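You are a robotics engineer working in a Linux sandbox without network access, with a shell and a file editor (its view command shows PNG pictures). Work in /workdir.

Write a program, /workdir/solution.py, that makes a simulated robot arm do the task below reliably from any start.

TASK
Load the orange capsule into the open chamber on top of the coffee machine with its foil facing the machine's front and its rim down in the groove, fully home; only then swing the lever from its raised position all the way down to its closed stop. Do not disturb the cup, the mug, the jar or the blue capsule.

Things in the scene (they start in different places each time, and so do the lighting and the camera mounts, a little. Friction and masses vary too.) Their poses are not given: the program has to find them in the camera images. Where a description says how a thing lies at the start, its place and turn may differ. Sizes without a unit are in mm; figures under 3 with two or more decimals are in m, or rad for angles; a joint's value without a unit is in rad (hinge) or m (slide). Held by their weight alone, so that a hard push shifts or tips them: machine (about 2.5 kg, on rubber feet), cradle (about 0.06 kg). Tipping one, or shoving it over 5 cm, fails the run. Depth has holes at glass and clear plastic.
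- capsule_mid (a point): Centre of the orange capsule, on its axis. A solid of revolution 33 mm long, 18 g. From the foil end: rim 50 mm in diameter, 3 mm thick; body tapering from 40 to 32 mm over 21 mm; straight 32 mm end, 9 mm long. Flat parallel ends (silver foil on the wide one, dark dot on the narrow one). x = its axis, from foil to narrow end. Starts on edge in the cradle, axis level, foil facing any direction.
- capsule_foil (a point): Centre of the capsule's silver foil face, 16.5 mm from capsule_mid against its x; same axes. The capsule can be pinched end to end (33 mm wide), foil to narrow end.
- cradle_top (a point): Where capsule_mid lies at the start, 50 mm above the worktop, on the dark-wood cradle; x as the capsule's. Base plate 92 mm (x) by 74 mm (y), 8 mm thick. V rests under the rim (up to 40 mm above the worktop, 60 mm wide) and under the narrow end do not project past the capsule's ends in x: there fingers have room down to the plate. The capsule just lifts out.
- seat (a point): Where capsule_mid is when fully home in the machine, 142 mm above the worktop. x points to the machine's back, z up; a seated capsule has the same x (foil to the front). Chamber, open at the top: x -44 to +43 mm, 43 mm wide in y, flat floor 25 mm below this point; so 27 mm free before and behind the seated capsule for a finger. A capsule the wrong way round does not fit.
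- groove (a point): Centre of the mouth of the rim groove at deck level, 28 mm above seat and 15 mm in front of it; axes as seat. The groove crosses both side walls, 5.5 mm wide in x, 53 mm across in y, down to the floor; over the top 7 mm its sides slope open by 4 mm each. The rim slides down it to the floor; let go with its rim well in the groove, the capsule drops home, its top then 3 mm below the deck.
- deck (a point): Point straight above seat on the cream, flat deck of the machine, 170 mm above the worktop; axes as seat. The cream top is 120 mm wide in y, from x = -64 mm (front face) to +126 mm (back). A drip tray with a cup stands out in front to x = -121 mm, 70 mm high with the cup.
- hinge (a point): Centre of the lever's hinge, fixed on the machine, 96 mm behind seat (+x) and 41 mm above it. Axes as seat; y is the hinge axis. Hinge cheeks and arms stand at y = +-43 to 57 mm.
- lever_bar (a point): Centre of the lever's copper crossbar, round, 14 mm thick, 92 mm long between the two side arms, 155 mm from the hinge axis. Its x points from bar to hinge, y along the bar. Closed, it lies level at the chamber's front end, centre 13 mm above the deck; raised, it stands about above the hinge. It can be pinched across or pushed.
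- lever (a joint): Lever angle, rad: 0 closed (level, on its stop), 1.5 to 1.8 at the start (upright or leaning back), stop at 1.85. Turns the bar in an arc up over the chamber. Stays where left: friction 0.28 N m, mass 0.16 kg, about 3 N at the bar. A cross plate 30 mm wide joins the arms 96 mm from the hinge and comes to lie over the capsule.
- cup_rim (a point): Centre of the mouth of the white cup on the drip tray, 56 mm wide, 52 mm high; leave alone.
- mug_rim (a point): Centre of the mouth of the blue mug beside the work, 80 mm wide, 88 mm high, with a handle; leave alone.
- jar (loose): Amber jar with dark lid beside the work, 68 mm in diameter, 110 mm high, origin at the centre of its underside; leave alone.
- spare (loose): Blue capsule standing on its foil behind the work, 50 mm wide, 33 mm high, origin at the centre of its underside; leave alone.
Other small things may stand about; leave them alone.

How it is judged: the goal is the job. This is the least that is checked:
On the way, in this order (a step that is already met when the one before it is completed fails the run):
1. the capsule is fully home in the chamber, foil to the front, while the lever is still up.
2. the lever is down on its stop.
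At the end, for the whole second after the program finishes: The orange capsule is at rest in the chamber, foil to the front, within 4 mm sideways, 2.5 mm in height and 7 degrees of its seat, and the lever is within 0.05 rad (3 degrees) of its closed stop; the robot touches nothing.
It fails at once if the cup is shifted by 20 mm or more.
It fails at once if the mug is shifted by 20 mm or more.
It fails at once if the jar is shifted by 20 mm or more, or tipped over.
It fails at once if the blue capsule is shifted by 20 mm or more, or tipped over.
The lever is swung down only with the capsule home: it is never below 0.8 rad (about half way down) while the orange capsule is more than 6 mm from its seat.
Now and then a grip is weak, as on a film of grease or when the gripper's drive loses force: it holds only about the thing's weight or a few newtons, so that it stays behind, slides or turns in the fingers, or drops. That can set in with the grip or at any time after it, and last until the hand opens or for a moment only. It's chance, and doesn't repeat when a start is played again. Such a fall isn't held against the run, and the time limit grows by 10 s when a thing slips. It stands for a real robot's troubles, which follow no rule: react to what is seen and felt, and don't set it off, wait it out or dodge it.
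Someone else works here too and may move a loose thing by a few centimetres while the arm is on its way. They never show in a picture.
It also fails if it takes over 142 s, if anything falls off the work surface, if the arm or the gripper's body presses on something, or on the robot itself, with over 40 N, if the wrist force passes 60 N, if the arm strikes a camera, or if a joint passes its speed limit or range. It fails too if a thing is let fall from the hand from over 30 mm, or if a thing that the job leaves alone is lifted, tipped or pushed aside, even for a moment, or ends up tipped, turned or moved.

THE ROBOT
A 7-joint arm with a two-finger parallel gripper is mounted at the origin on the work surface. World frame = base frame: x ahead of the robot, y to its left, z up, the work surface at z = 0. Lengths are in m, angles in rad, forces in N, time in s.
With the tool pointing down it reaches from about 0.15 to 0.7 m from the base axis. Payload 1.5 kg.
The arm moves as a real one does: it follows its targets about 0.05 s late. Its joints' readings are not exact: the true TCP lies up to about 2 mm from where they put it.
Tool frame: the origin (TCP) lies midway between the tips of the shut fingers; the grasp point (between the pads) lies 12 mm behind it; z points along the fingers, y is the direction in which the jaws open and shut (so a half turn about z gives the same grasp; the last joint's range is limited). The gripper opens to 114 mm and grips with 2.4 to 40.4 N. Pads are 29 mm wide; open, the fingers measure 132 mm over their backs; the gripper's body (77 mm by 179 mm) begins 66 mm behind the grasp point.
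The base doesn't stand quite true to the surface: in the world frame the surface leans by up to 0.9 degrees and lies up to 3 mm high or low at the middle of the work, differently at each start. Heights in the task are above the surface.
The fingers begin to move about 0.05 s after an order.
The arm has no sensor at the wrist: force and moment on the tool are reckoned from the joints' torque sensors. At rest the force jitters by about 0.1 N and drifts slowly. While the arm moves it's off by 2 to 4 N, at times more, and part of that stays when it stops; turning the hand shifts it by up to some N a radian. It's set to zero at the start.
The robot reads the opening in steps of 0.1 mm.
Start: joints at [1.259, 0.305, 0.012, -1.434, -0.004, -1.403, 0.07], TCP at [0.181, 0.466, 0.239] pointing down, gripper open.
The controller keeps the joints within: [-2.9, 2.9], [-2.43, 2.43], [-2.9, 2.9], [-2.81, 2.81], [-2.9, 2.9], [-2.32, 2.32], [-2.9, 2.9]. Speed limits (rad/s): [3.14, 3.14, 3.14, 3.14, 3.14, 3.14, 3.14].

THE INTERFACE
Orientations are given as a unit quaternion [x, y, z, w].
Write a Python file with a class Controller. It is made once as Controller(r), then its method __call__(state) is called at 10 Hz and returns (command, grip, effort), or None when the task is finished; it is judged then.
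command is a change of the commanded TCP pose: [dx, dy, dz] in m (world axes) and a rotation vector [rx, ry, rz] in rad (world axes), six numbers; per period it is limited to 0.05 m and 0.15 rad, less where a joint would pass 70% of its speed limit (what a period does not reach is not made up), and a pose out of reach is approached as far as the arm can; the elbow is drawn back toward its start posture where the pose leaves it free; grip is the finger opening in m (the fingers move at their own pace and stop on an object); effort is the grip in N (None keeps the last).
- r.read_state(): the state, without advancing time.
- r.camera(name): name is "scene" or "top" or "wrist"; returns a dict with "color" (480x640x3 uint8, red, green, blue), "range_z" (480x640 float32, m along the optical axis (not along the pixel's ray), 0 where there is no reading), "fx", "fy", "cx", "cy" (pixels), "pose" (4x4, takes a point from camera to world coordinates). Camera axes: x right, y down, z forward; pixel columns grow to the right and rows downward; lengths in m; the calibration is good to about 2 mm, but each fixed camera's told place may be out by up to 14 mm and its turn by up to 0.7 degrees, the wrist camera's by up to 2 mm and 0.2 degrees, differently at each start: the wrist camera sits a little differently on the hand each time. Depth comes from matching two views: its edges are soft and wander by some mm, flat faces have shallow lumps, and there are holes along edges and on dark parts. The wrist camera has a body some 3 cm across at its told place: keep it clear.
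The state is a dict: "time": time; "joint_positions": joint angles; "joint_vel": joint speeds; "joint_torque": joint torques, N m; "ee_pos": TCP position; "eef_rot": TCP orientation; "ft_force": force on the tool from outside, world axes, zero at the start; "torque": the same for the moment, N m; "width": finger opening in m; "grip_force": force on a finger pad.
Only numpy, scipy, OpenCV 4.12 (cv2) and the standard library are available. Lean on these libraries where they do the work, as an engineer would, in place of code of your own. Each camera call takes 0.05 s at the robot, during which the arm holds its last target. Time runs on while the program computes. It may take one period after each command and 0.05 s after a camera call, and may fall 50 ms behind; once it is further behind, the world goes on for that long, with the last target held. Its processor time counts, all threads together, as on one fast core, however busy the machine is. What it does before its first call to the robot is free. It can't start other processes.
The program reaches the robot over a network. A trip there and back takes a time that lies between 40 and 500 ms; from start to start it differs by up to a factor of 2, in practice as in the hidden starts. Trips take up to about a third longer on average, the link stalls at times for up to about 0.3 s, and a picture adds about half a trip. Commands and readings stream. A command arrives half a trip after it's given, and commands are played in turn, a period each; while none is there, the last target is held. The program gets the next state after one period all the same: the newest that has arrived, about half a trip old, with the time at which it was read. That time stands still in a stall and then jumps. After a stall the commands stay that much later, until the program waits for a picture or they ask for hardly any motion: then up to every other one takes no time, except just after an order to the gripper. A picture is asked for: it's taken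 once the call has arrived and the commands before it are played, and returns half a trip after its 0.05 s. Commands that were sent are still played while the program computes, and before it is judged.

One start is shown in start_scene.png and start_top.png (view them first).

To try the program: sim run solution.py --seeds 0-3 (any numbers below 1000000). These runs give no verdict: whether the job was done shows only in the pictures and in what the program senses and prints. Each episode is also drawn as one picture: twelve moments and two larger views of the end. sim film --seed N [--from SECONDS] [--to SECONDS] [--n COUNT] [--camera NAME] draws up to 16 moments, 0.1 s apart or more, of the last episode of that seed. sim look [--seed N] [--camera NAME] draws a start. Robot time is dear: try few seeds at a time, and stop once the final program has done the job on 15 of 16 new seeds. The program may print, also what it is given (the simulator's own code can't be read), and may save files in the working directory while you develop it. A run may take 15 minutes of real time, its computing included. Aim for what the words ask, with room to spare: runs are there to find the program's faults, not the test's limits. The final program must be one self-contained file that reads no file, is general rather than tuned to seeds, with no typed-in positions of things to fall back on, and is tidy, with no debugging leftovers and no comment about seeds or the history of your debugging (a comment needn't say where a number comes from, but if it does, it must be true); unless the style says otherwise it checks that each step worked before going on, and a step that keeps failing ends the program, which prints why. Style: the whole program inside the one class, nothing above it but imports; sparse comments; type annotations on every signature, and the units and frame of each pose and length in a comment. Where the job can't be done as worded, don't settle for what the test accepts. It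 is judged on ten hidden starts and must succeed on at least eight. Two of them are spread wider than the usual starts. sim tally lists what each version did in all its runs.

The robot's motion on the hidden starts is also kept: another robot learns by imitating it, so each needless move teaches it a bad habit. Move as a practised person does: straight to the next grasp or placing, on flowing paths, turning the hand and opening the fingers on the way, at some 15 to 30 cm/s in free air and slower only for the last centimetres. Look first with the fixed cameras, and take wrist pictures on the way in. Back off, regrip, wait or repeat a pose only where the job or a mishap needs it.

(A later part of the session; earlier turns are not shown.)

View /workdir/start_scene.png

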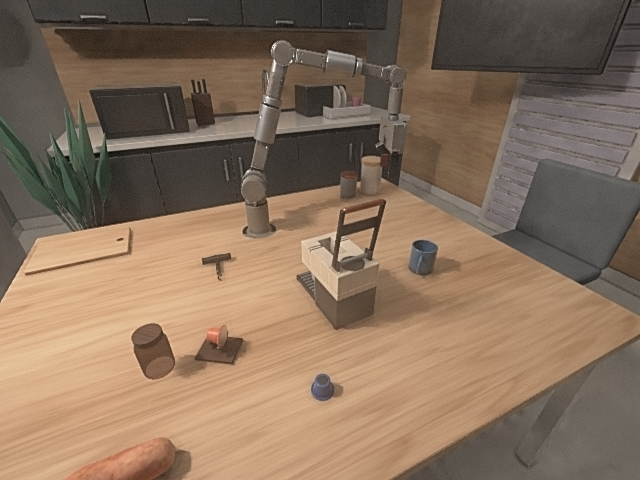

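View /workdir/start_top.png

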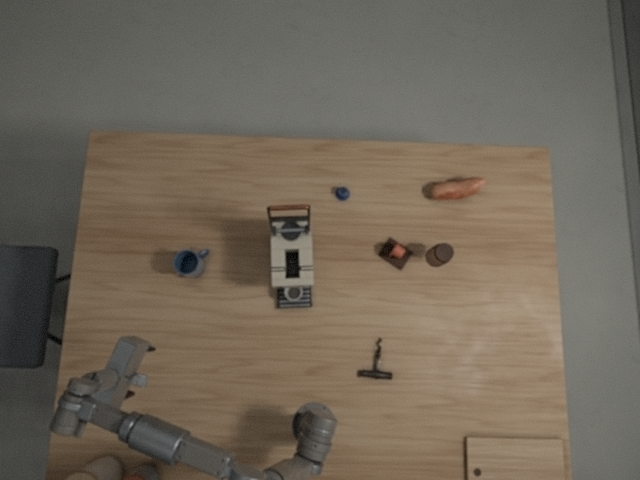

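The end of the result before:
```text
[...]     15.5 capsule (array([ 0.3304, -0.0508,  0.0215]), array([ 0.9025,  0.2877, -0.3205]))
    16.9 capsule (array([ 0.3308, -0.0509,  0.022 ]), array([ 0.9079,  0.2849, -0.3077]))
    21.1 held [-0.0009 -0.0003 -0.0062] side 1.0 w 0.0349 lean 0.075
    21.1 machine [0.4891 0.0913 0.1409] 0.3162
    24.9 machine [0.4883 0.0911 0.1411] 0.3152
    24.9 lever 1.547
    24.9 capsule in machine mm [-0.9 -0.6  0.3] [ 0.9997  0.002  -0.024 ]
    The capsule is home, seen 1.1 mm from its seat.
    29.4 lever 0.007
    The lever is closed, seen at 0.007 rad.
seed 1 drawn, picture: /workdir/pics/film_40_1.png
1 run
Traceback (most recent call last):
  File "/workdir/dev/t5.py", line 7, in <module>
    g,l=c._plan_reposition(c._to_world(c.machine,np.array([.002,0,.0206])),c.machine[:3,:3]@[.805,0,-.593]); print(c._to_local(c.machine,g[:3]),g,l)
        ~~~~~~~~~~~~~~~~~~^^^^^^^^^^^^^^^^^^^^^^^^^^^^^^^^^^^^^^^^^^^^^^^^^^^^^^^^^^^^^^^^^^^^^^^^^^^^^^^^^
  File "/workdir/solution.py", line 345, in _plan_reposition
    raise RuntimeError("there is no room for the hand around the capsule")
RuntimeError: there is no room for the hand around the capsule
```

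```bash
cd /workdir; cat > /tmp/e.py <<'E'
from ed import *
rep('''            ways, sink = [(self._to_world(self.machine, np.r_[rim[:2], self.DECK + 0.005]), 0.0)], 0.0045
''','''            over_rim, sink = self._to_world(self.machine, np.r_[rim[:2], self.DECK + 0.005]), 0.0045
            ways = [(over_rim, pitch) for pitch in (0.0, 0.14, -0.14)]
''')
E
PYTHONPATH=dev python3 /tmp/e.py; sed -i "s/^E=np.array(E);/    if max(E[-1][:3])>0.004: print(f,end=' ')\nE=np.array(E);/" dev/t5.py; python3 dev/t5.py && sim run solution.py --seeds 100-107; sim tally | tail -3
```

```text
data_drop2/r2984_32.pkl data_drop2/r2984_24.pkl data_drop2/r2984_25.pkl data_drop2/r2984_28.pkl data_drop2/r2984_34.pkl data_drop2/r2984_36.pkl data_drop2/r2984_35.pkl data_drop2/r2984_33.pkl data_drop2/r2984_29.pkl data_drop2/r2984_27.pkl data_drop2/r2984_26.pkl data_drop2/r2984_31.pkl data/r7847_03.pkl data_drop1/r7824_01.pkl data_drop1/r7824_00.pkl 220 [[0.0006 0.0007 0.0005 0.0043 0.0015 0.0007 0.    ]
 [0.0026 0.0048 0.0028 0.0133 0.0054 0.0041 0.    ]
 [0.0027 0.0064 0.0037 0.0264 0.0074 0.009  0.    ]] [0.0042 0.0025 0.003  0.0014 0.0059 0.0052 1.    ]
[-0.0094 -0.      0.0285] [ 0.4571 -0.1504  0.1659 -0.2795  0.     -0.14  ] [ 0.5241  0.0816  0.0315 -0.2795  0.     -0.35  ]
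14 16
seed 100: ran (20.69 s, 0.53 s of it while the program computed)
  peaks (forces smoothed over 0.04 s; joint_speed as a share of its limit): {'wrist_N': 7.82, 'joint_speed': 0.36}
  printed:
    The capsule is home, seen 2.1 mm from its seat.
    The lever is closed, seen at -0.004 rad.
seed 101: ran (20.42 s, 0.75 s of it while the program computed)
  peaks (forces smoothed over 0.04 s; joint_speed as a share of its limit): {'wrist_N': 12.78, 'joint_speed': 0.35}
  printed:
    The capsule is home, seen 0.5 mm from its seat.
    The lever is closed, seen at 0.003 rad.
seed 102: ran (17.91 s, 0.53 s of it while the program computed)
  peaks (forces smoothed over 0.04 s; joint_speed as a share of its limit): {'wrist_N': 19.51, 'joint_speed': 0.31}
  printed:
    The capsule is home, seen 2.0 mm from its seat.
    The lever is closed, seen at 0.015 rad.
seed 103: ran (20.42 s, 0.53 s of it while the program computed)
  peaks (forces smoothed over 0.04 s; joint_speed as a share of its limit): {'wrist_N': 12.92, 'joint_speed': 0.34}
  printed:
    The capsule is home, seen 0.4 mm from its seat.
    The lever is closed, seen at 0.002 rad.
seed 104: ran (18.52 s, 0.47 s of it while the program computed)
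  peaks (forces smoothed over 0.04 s; joint_speed as a share of its limit): {'wrist_N': 12.64, 'joint_speed': 0.37}
  printed:
    The capsule is home, seen 0.7 mm from its seat.
    The lever is closed, seen at 0.004 rad.
seed 105: ran (17.22 s, 0.51 s of it while the program computed)
  peaks (forces smoothed over 0.04 s; joint_speed as a share of its limit): {'wrist_N': 12.69, 'joint_speed': 0.41}
  printed:
    The capsule is home, seen 0.6 mm from its seat.
    The lever is closed, seen at 0.001 rad.
seed 106: ran (19.22 s, 0.97 s of it while the program computed)
  peaks (forces smoothed over 0.04 s; joint_speed as a share of its limit): {'wrist_N': 14.97, 'joint_speed': 0.34}
  printed:
    The capsule is home, seen 1.4 mm from its seat.
    The lever is closed, seen at 0.007 rad.
seed 107: ran (20.67 s, 0.51 s of it while the program computed)
  peaks (forces smoothed over 0.04 s; joint_speed as a share of its limit): {'wrist_N': 12.0, 'joint_speed': 0.49}
  printed:
    The capsule is home, seen 1.2 mm from its seat.
    The lever is closed, seen at -0.002 rad.
seed 100 drawn, picture: /workdir/pics/film_48_100.png
seed 101 drawn, picture: /workdir/pics/film_48_101.png
seed 102 drawn, picture: /workdir/pics/film_48_102.png
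seed 103 drawn, picture: /workdir/pics/film_48_103.png
seed 104 drawn, picture: /workdir/pics/film_48_104.png
seed 105 drawn, picture: /workdir/pics/film_48_105.png
seed 106 drawn, picture: /workdir/pics/film_48_106.png
seed 107 drawn, picture: /workdir/pics/film_48_107.png
8 run
version 9, dev/logged.py: 1 runs, on seeds 2; peak wrist force 17 N, highest fall 22 mm, largest shift of a thing to be left alone 0 mm
version 10, dev/logged.py: 1 runs, on seeds 1; peak wrist force 14 N, highest fall 12 mm, largest shift of a thing to be left alone 4 mm
version 11, solution.py as it stands: 8 runs, on seeds 100-107; peak wrist force 20 N, highest fall 4 mm, largest shift of a thing to be left alone 3 mm
```

```bash
cd /workdir; cat > dev/t6.py <<'E'
from off import *
for k in (7824,7235,7847,3964,2984):
    n=len(glob.glob(f'data/r{k}_[0-9]*.pkl')); 
    for i in range(3,n):
        c,v=load(k,i)
        if v.name!='wrist' or np.linalg.norm(c._to_local(c.machine,c.target[:3])[:2])>0.1: continue
        c._locate_machine(v); P=c._to_local(c.machine,v.points[v.valid]); Q=P[(abs(P[:,2]+0.074)<0.004)&(P[:,0]<-0.07)&(P[:,0]>-0.125)&(abs(P[:,1])<0.045)]
        print(k,i,mp(c),'cup front',np.percentile(Q[:,0],2).round(4) if len(Q) else None)
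ims=[cv2.imread(f'pics/film_48_{s}.png')[675:] for s in range(100,108)]
cv2.imwrite('pics/g.png',cv2.resize(np.vstack([np.hstack(ims[i:i+2]) for i in range(0,8,2)]),None,fx=.8,fy=.8,interpolation=cv2.INTER_AREA))
a=pickle.load(open('data/r7824_00.pkl','rb'))['cam']['color'][:,:,::-1]; b=cv2.resize(cv2.imread('pics/film_40_1.png')[675:,600:],(640,480))
d=cv2.absdiff(cv2.GaussianBlur(a,(0,0),1),cv2.GaussianBlur(b,(0,0),1))
cv2.imwrite('pics/d.png',cv2.resize(np.hstack([b,cv2.multiply(d,(6,6,6,0))]),None,fx=1.5,fy=1.5))
E
python3 dev/t6.py
```

View /workdir/pics/g.png

View /workdir/pics/d.png

```text
7824 3 [0.489  0.0913 0.1409 0.3156] cup front -0.1037
7824 4 [0.489  0.0913 0.1409 0.3164] cup front -0.1045
7824 10 [0.4891 0.0913 0.1409 0.3162] cup front -0.1041
7824 11 [0.4883 0.0911 0.1411 0.3152] cup front -0.1046
7824 12 [0.4885 0.091  0.141  0.3141] cup front -0.1038
7235 4 [ 0.5804 -0.069   0.1447 -0.3403] cup front -0.0983
7235 5 [ 0.5806 -0.0687  0.1449 -0.3383] cup front -0.0987
7235 6 [ 0.5799 -0.0689  0.1447 -0.3422] cup front -0.0983
7847 4 [0.5083 0.2065 0.1395 0.0578] cup front -0.1032
7847 5 [0.5083 0.2065 0.1395 0.0579] cup front -0.1029
7847 6 [0.5081 0.2059 0.1397 0.0585] cup front -0.1038
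7847 8 [0.5094 0.2075 0.14   0.0548] cup front -0.1029
7847 9 [0.509  0.208  0.1401 0.0559] cup front -0.1016
7847 10 [0.5094 0.2077 0.14   0.0556] cup front -0.103
3964 3 [ 0.4669 -0.153   0.1374 -0.2857] cup front -0.1035
3964 4 [ 0.4662 -0.1527  0.1373 -0.288 ] cup front -0.1031
3964 5 [ 0.4662 -0.1531  0.1374 -0.2865] cup front -0.103
2984 3 [ 0.4359 -0.0802  0.1453 -0.0858] cup front -0.1067
2984 4 [ 0.4352 -0.0801  0.1458 -0.0879] cup front -0.1053
2984 5 [ 0.4352 -0.0802  0.1458 -0.0878] cup front -0.1057
2984 6 [ 0.4351 -0.0802  0.1458 -0.0879] cup front -0.1056
2984 7 [ 0.4356 -0.0803  0.1455 -0.088 ] cup front -0.1058
2984 14 [ 0.4359 -0.0802  0.1453 -0.0857] cup front -0.1072
2984 15 [ 0.4352 -0.0802  0.1458 -0.0887] cup front -0.1058
2984 16 [ 0.4351 -0.0802  0.1454 -0.0879] cup front -0.106
```

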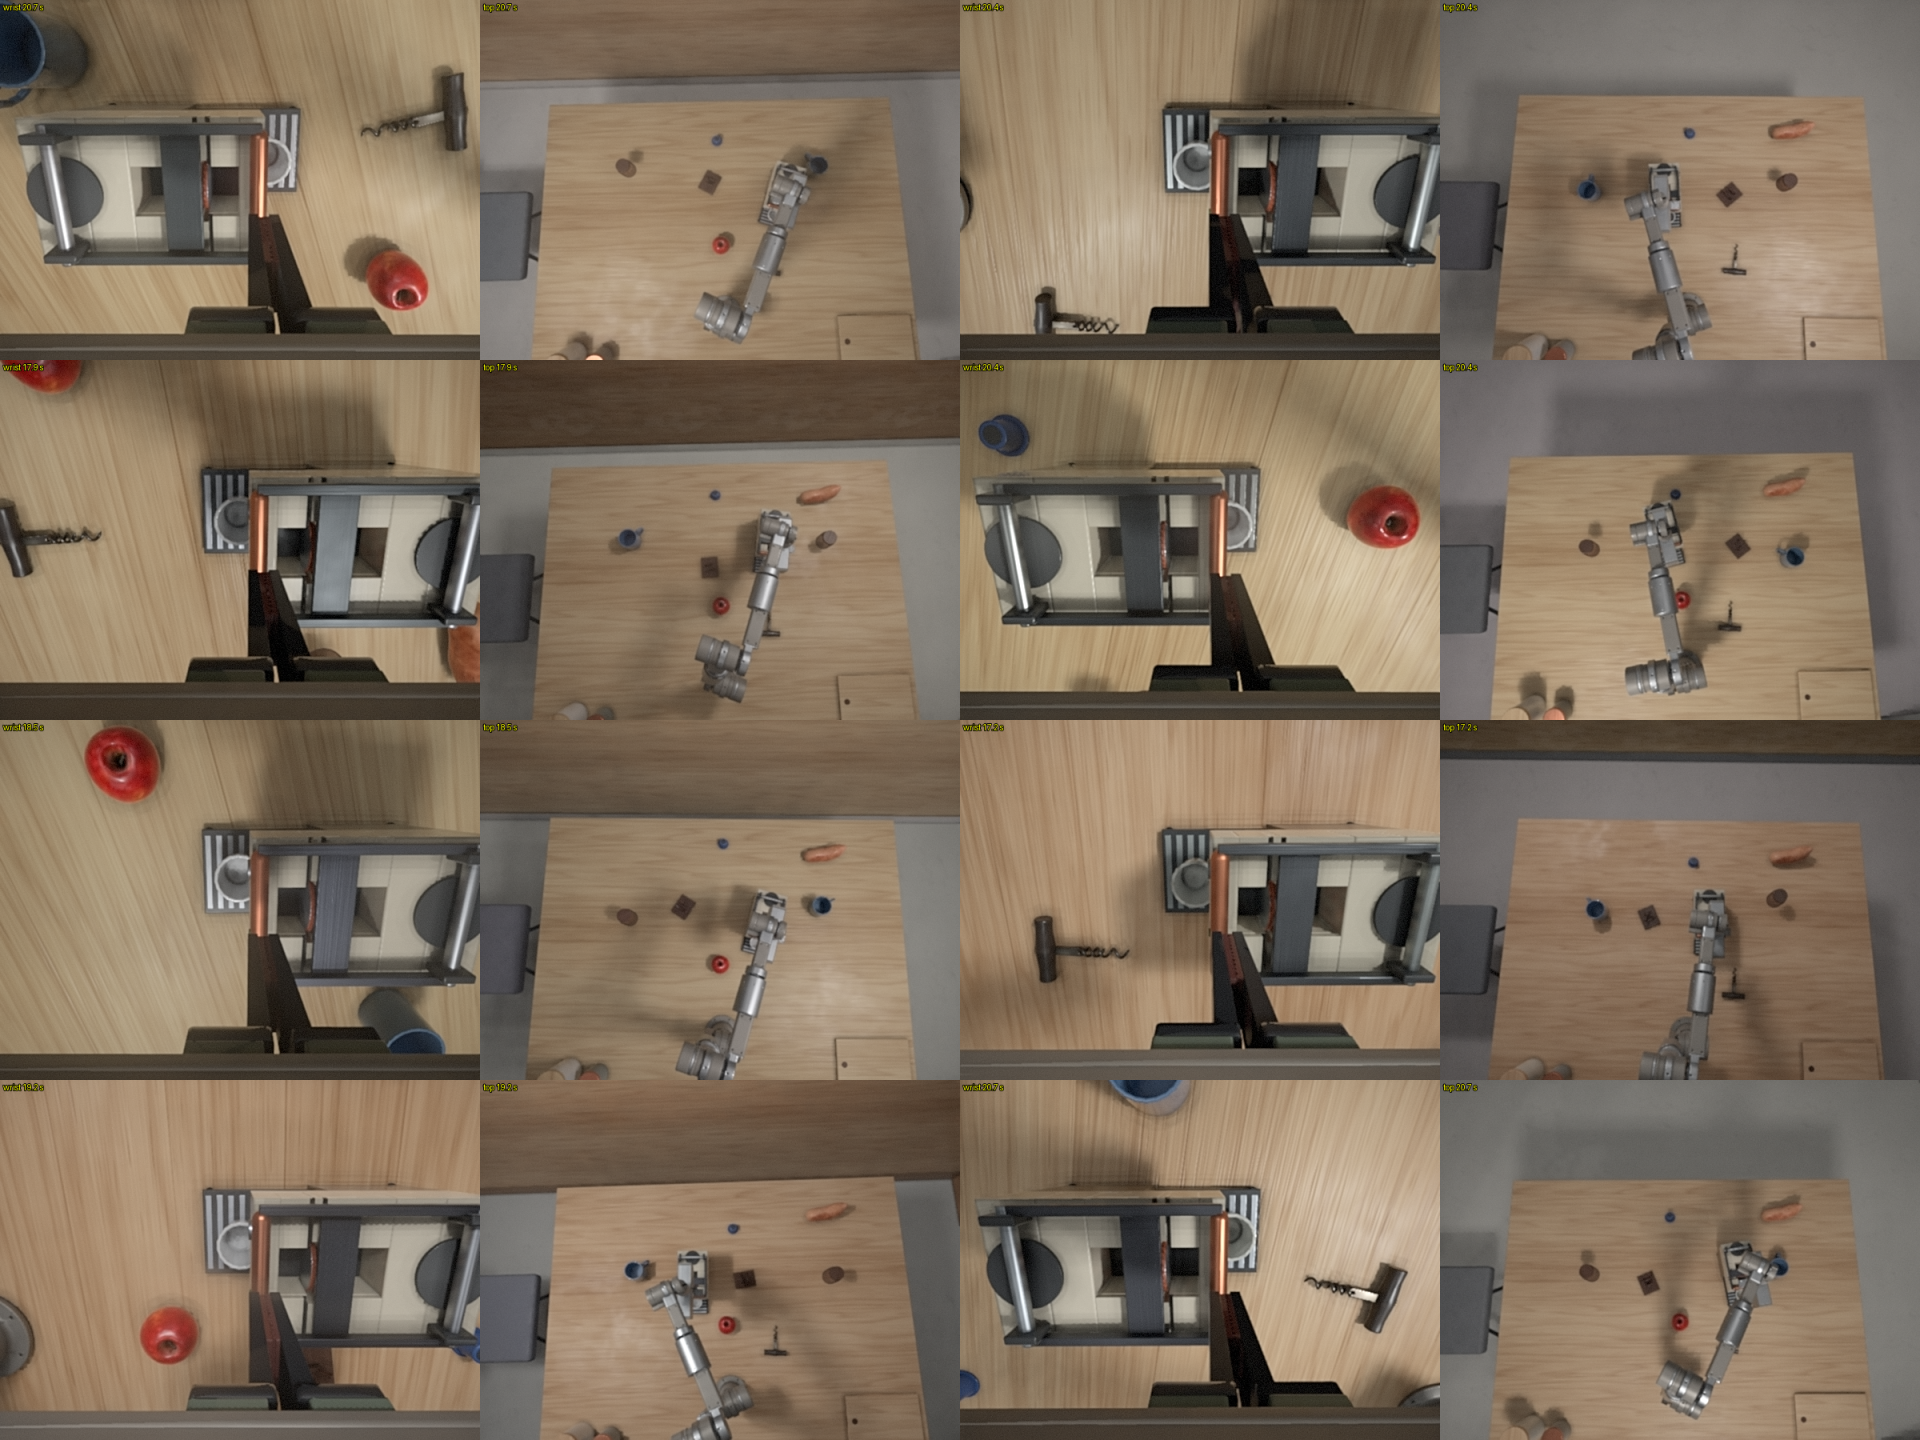

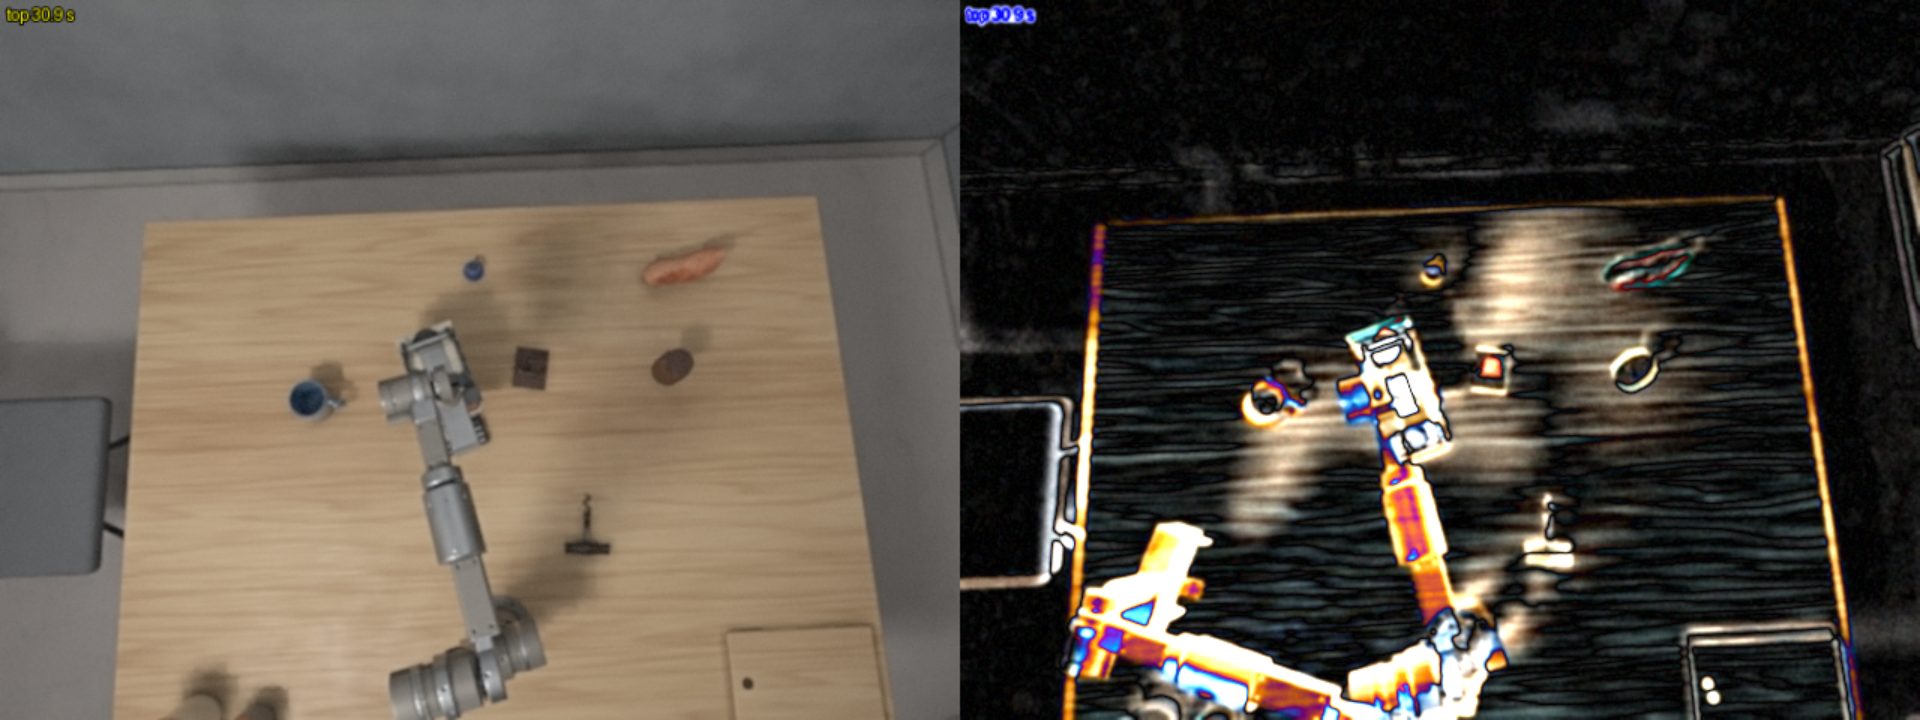

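```bash
cd /workdir; cat > dev/t7.py <<'E'
from off import *
k=7824
for name,i0 in(('top',0),('scene',1)):
    c,a=load(k,i0)
    for i in range(2,13):
        _,b=load(k,i)
        if b.name!=name: continue
        ims=[]
        for lab,p in dict(cradle=[.555,-.09,.008]).items():
            m=tuple(c._project(a,np.array(p))); A,B=[cv2.resize(cv2.getRectSubPix(x.color,(60,60),m)[:,:,::-1],None,fx=8,fy=8,interpolation=cv2.INTER_CUBIC) for x in(a,b)]
            globals().setdefault('R',[]).append(np.hstack([A,B,cv2.addWeighted(A,2,B,-2,128)]))
        break
cv2.imwrite('pics/g.png',np.vstack(R))
# finger symmetry in the pick picture against the held fit
for f in sorted(glob.glob('data*/r*_02.pkl')):
    d=pickle.load(open(f,'rb')); c=Controller(Fake({'wrist':d['cam'],'st':d['st']})); c.target=d['target']; v=c._look('wrist')
    e=c._to_local(v.tool,v.pose[:3,3]); L=c._to_local(v.tool,v.points[v.valid]); w=d['st']['width']
    r=L[(abs(L[:,0])<0.008)&(abs(L[:,2]+.025)<.017)&(abs(L[:,1]-w/2)<.006)]
    ys=np.arange(-.004,.0041,.0001); zs=np.linspace(-.035,-.005,30); g=v.color[...,1].astype('f4'); sc=[]
    for y in ys:
        s=0
        for sd in(1,-1):
            for o,sg in((.0008,1),(-.0008,-1)):
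                P=np.c_[np.full(30,.0125),np.full(30,y+sd*(w/2+.009+o)),zs]
                from scipy.ndimage import map_coordinates
                s+=sg*map_coordinates(g,c._project(v,c._to_world(v.tool,P)).T[::-1],order=1).mean()
        sc.append(s)
    print(f,len(r),round((np.median(r[:,1])-w/2)*1e3,1),round(ys[np.argmax(sc)]*1e3,1),round(max(sc)))
E
python3 dev/t7.py
```

View /workdir/pics/g.png

```text
data/r2984_02.pkl 1194 -0.4 0.1 150
data/r3964_02.pkl 1187 -0.7 -0.6 178
data/r7235_02.pkl 1158 -0.5 -0.0 203
data/r7824_02.pkl 1140 -2.3 -2.0 181
data/r7847_02.pkl 1034 -0.8 -0.4 135
data_drop1/r2984_02.pkl 1170 -0.4 -0.0 151
data_drop1/r3111_02.pkl 1137 -1.7 -1.3 203
data_drop1/r3960_02.pkl 1120 -1.6 -1.1 114
data_drop1/r3964_02.pkl 1156 -0.6 -0.6 179
data_drop1/r3966_02.pkl 1172 -0.6 1.7 120
data_drop1/r4030_02.pkl 1209 -0.3 -0.0 81
data_drop1/r5190_02.pkl 1166 -0.8 0.5 87
data_drop1/r7235_02.pkl 1193 -0.4 -0.0 226
data_drop1/r7824_02.pkl 1177 -2.2 -2.0 181
data_drop1/r7847_02.pkl 1084 -0.8 -0.5 134
data_drop2/r2984_02.pkl 1181 -0.4 -0.0 152
data_drop2/r3111_02.pkl 1137 -1.7 -1.3 203
data_drop2/r3960_02.pkl 1105 -1.6 -1.0 113
data_drop2/r3966_02.pkl 1161 -0.6 1.7 121
data_drop2/r4030_02.pkl 1192 -0.3 0.1 82
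data_drop2/r5190_02.pkl 1138 -1.0 0.6 87
```

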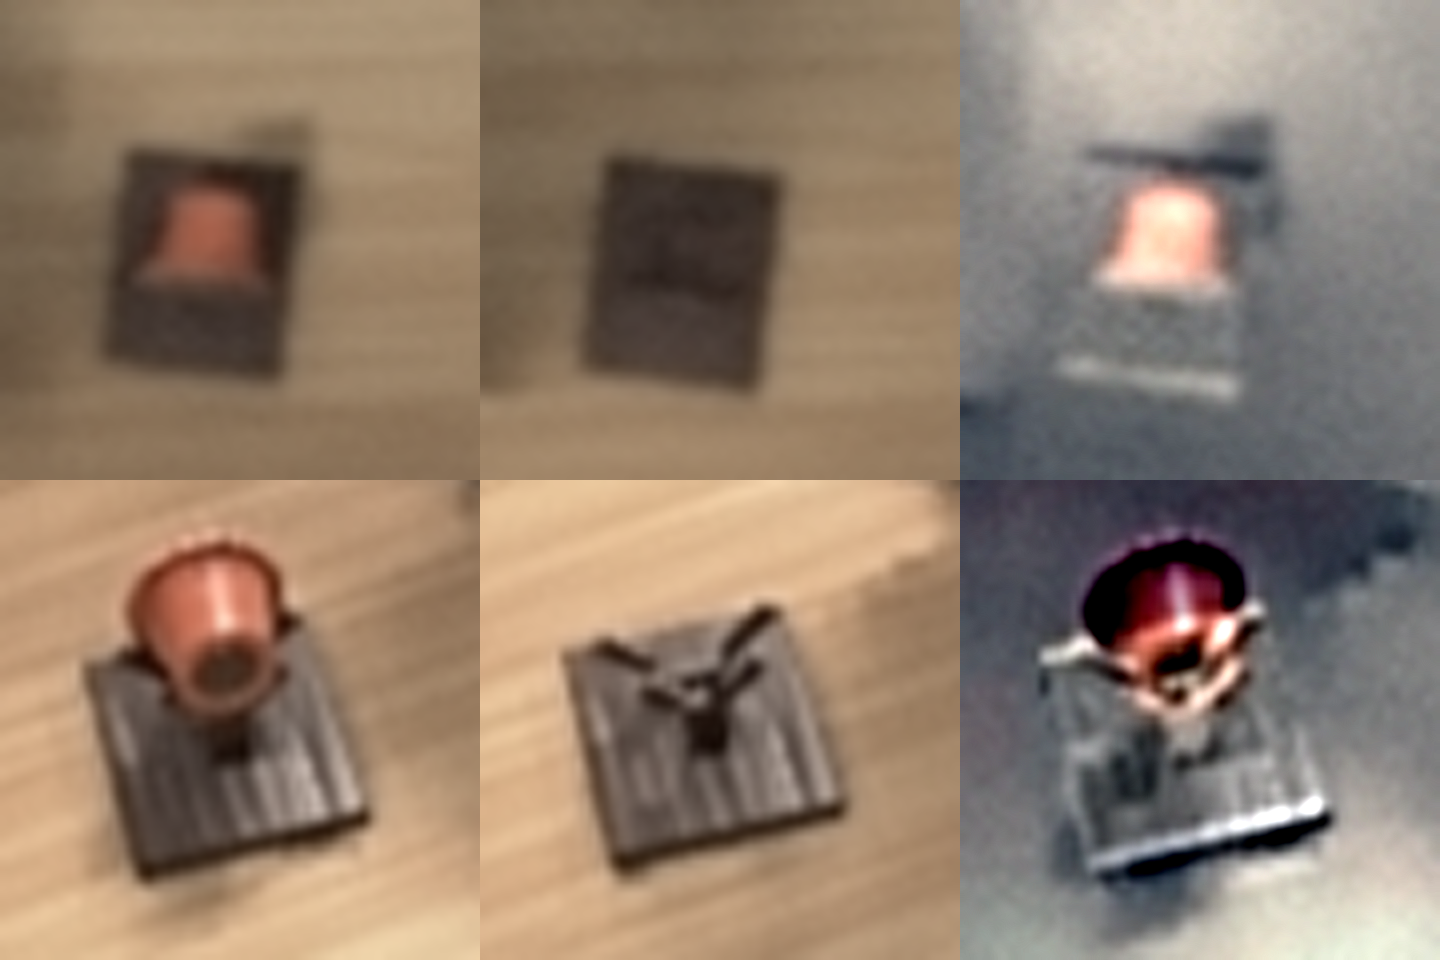

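```bash
cd /workdir; sim run solution.py --seeds 108-115; sim tally | tail -2; cat > dev/m.py <<'E'
from u import *
import glob
ims=[cv2.imread(sorted(glob.glob(f'pics/film_*_{s}.png'))[-1])[675:] for s in range(108,116)]
cv2.imwrite('pics/g.png',cv2.resize(np.vstack([np.hstack(ims[i:i+2]) for i in range(0,8,2)]),None,fx=.8,fy=.8,interpolation=cv2.INTER_AREA))
import ast
t=ast.parse(open('solution.py').read()); print({type(n).__name__ for n in t.body})
print([f.name for f in ast.walk(t) if isinstance(f,ast.FunctionDef) and (f.returns is None or any(a.annotation is None and a.arg!='self' for a in f.args.args))])
E
python3 dev/m.py
```

View /workdir/pics/g.png

```text
seed 108: ran (20.06 s, 0.51 s of it while the program computed)
  peaks (forces smoothed over 0.04 s; joint_speed as a share of its limit): {'wrist_N': 19.64, 'joint_speed': 0.35}
  printed:
    The capsule is home, seen 1.3 mm from its seat.
    The lever is closed, seen at 0.007 rad.
seed 109: ran (20.61 s, 0.59 s of it while the program computed)
  peaks (forces smoothed over 0.04 s; joint_speed as a share of its limit): {'wrist_N': 14.96, 'joint_speed': 0.52}
  printed:
    The capsule is home, seen 1.0 mm from its seat.
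    The lever is closed, seen at 0.004 rad.
seed 110: ran (21.37 s, 0.57 s of it while the program computed)
  peaks (forces smoothed over 0.04 s; joint_speed as a share of its limit): {'wrist_N': 11.65, 'joint_speed': 0.45}
  printed:
    The capsule is home, seen 1.9 mm from its seat.
    The lever is closed, seen at 0.003 rad.
seed 111: ran (18.62 s, 0.44 s of it while the program computed)
  peaks (forces smoothed over 0.04 s; joint_speed as a share of its limit): {'wrist_N': 7.54, 'joint_speed': 0.31}
  printed:
    The capsule is home, seen 1.0 mm from its seat.
    The lever is closed, seen at 0.003 rad.
seed 112: ran (18.88 s, 0.59 s of it while the program computed)
  peaks (forces smoothed over 0.04 s; joint_speed as a share of its limit): {'wrist_N': 5.58, 'joint_speed': 0.45}
  printed:
    The capsule is home, seen 1.3 mm from its seat.
    The lever is closed, seen at -0.003 rad.
seed 113: ran (18.37 s, 0.45 s of it while the program computed)
  peaks (forces smoothed over 0.04 s; joint_speed as a share of its limit): {'wrist_N': 9.35, 'joint_speed': 0.44}
  printed:
    The capsule is home, seen 1.5 mm from its seat.
    The lever is closed, seen at 0.008 rad.
seed 114: ran (18.08 s, 0.59 s of it while the program computed)
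  peaks (forces smoothed over 0.04 s; joint_speed as a share of its limit): {'wrist_N': 16.27, 'joint_speed': 0.41}
  printed:
    The capsule is home, seen 0.9 mm from its seat.
    The lever is closed, seen at 0.007 rad.
seed 115: ran (20.57 s, 0.52 s of it while the program computed)
  peaks (forces smoothed over 0.04 s; joint_speed as a share of its limit): {'wrist_N': 18.06, 'joint_speed': 0.48}
  printed:
    The capsule is home, seen 2.2 mm from its seat.
    The lever is closed, seen at 0.001 rad.
seed 108 drawn, picture: /workdir/pics/film_56_108.png
seed 109 drawn, picture: /workdir/pics/film_56_109.png
seed 110 drawn, picture: /workdir/pics/film_56_110.png
seed 111 drawn, picture: /workdir/pics/film_56_111.png
seed 112 drawn, picture: /workdir/pics/film_56_112.png
seed 113 drawn, picture: /workdir/pics/film_56_113.png
seed 114 drawn, picture: /workdir/pics/film_56_114.png
seed 115 drawn, picture: /workdir/pics/film_56_115.png
8 run
version 10, dev/logged.py: 1 runs, on seeds 1; peak wrist force 14 N, highest fall 12 mm, largest shift of a thing to be left alone 4 mm
version 11, solution.py as it stands: 16 runs, on seeds 100-115; peak wrist force 20 N, highest fall 5 mm, largest shift of a thing to be left alone 3 mm
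{'Import', 'ImportFrom', 'ClassDef'}
[]
```

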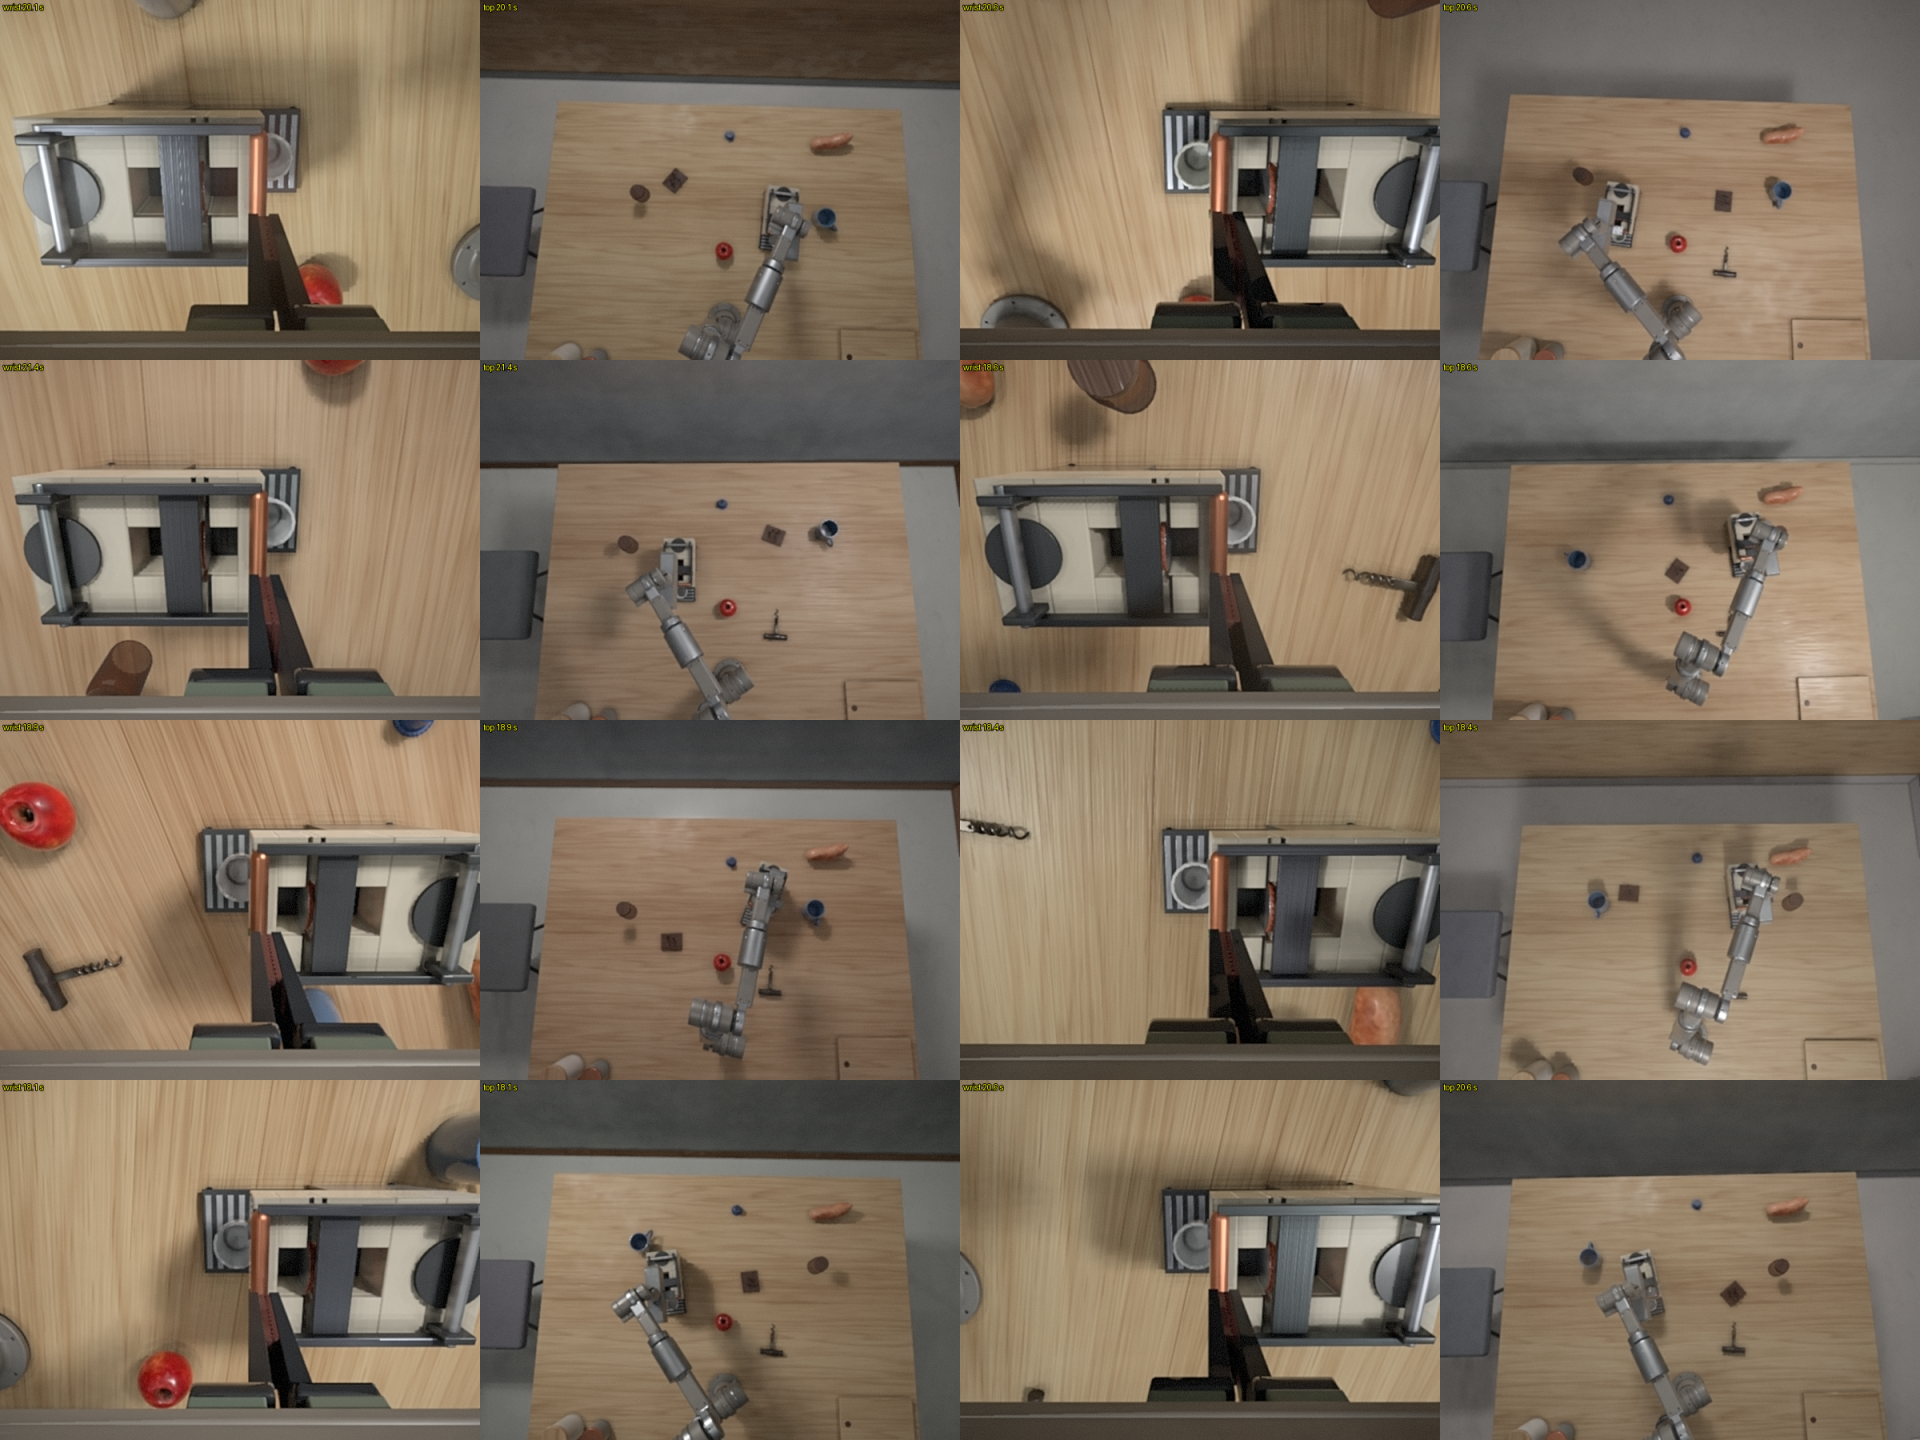

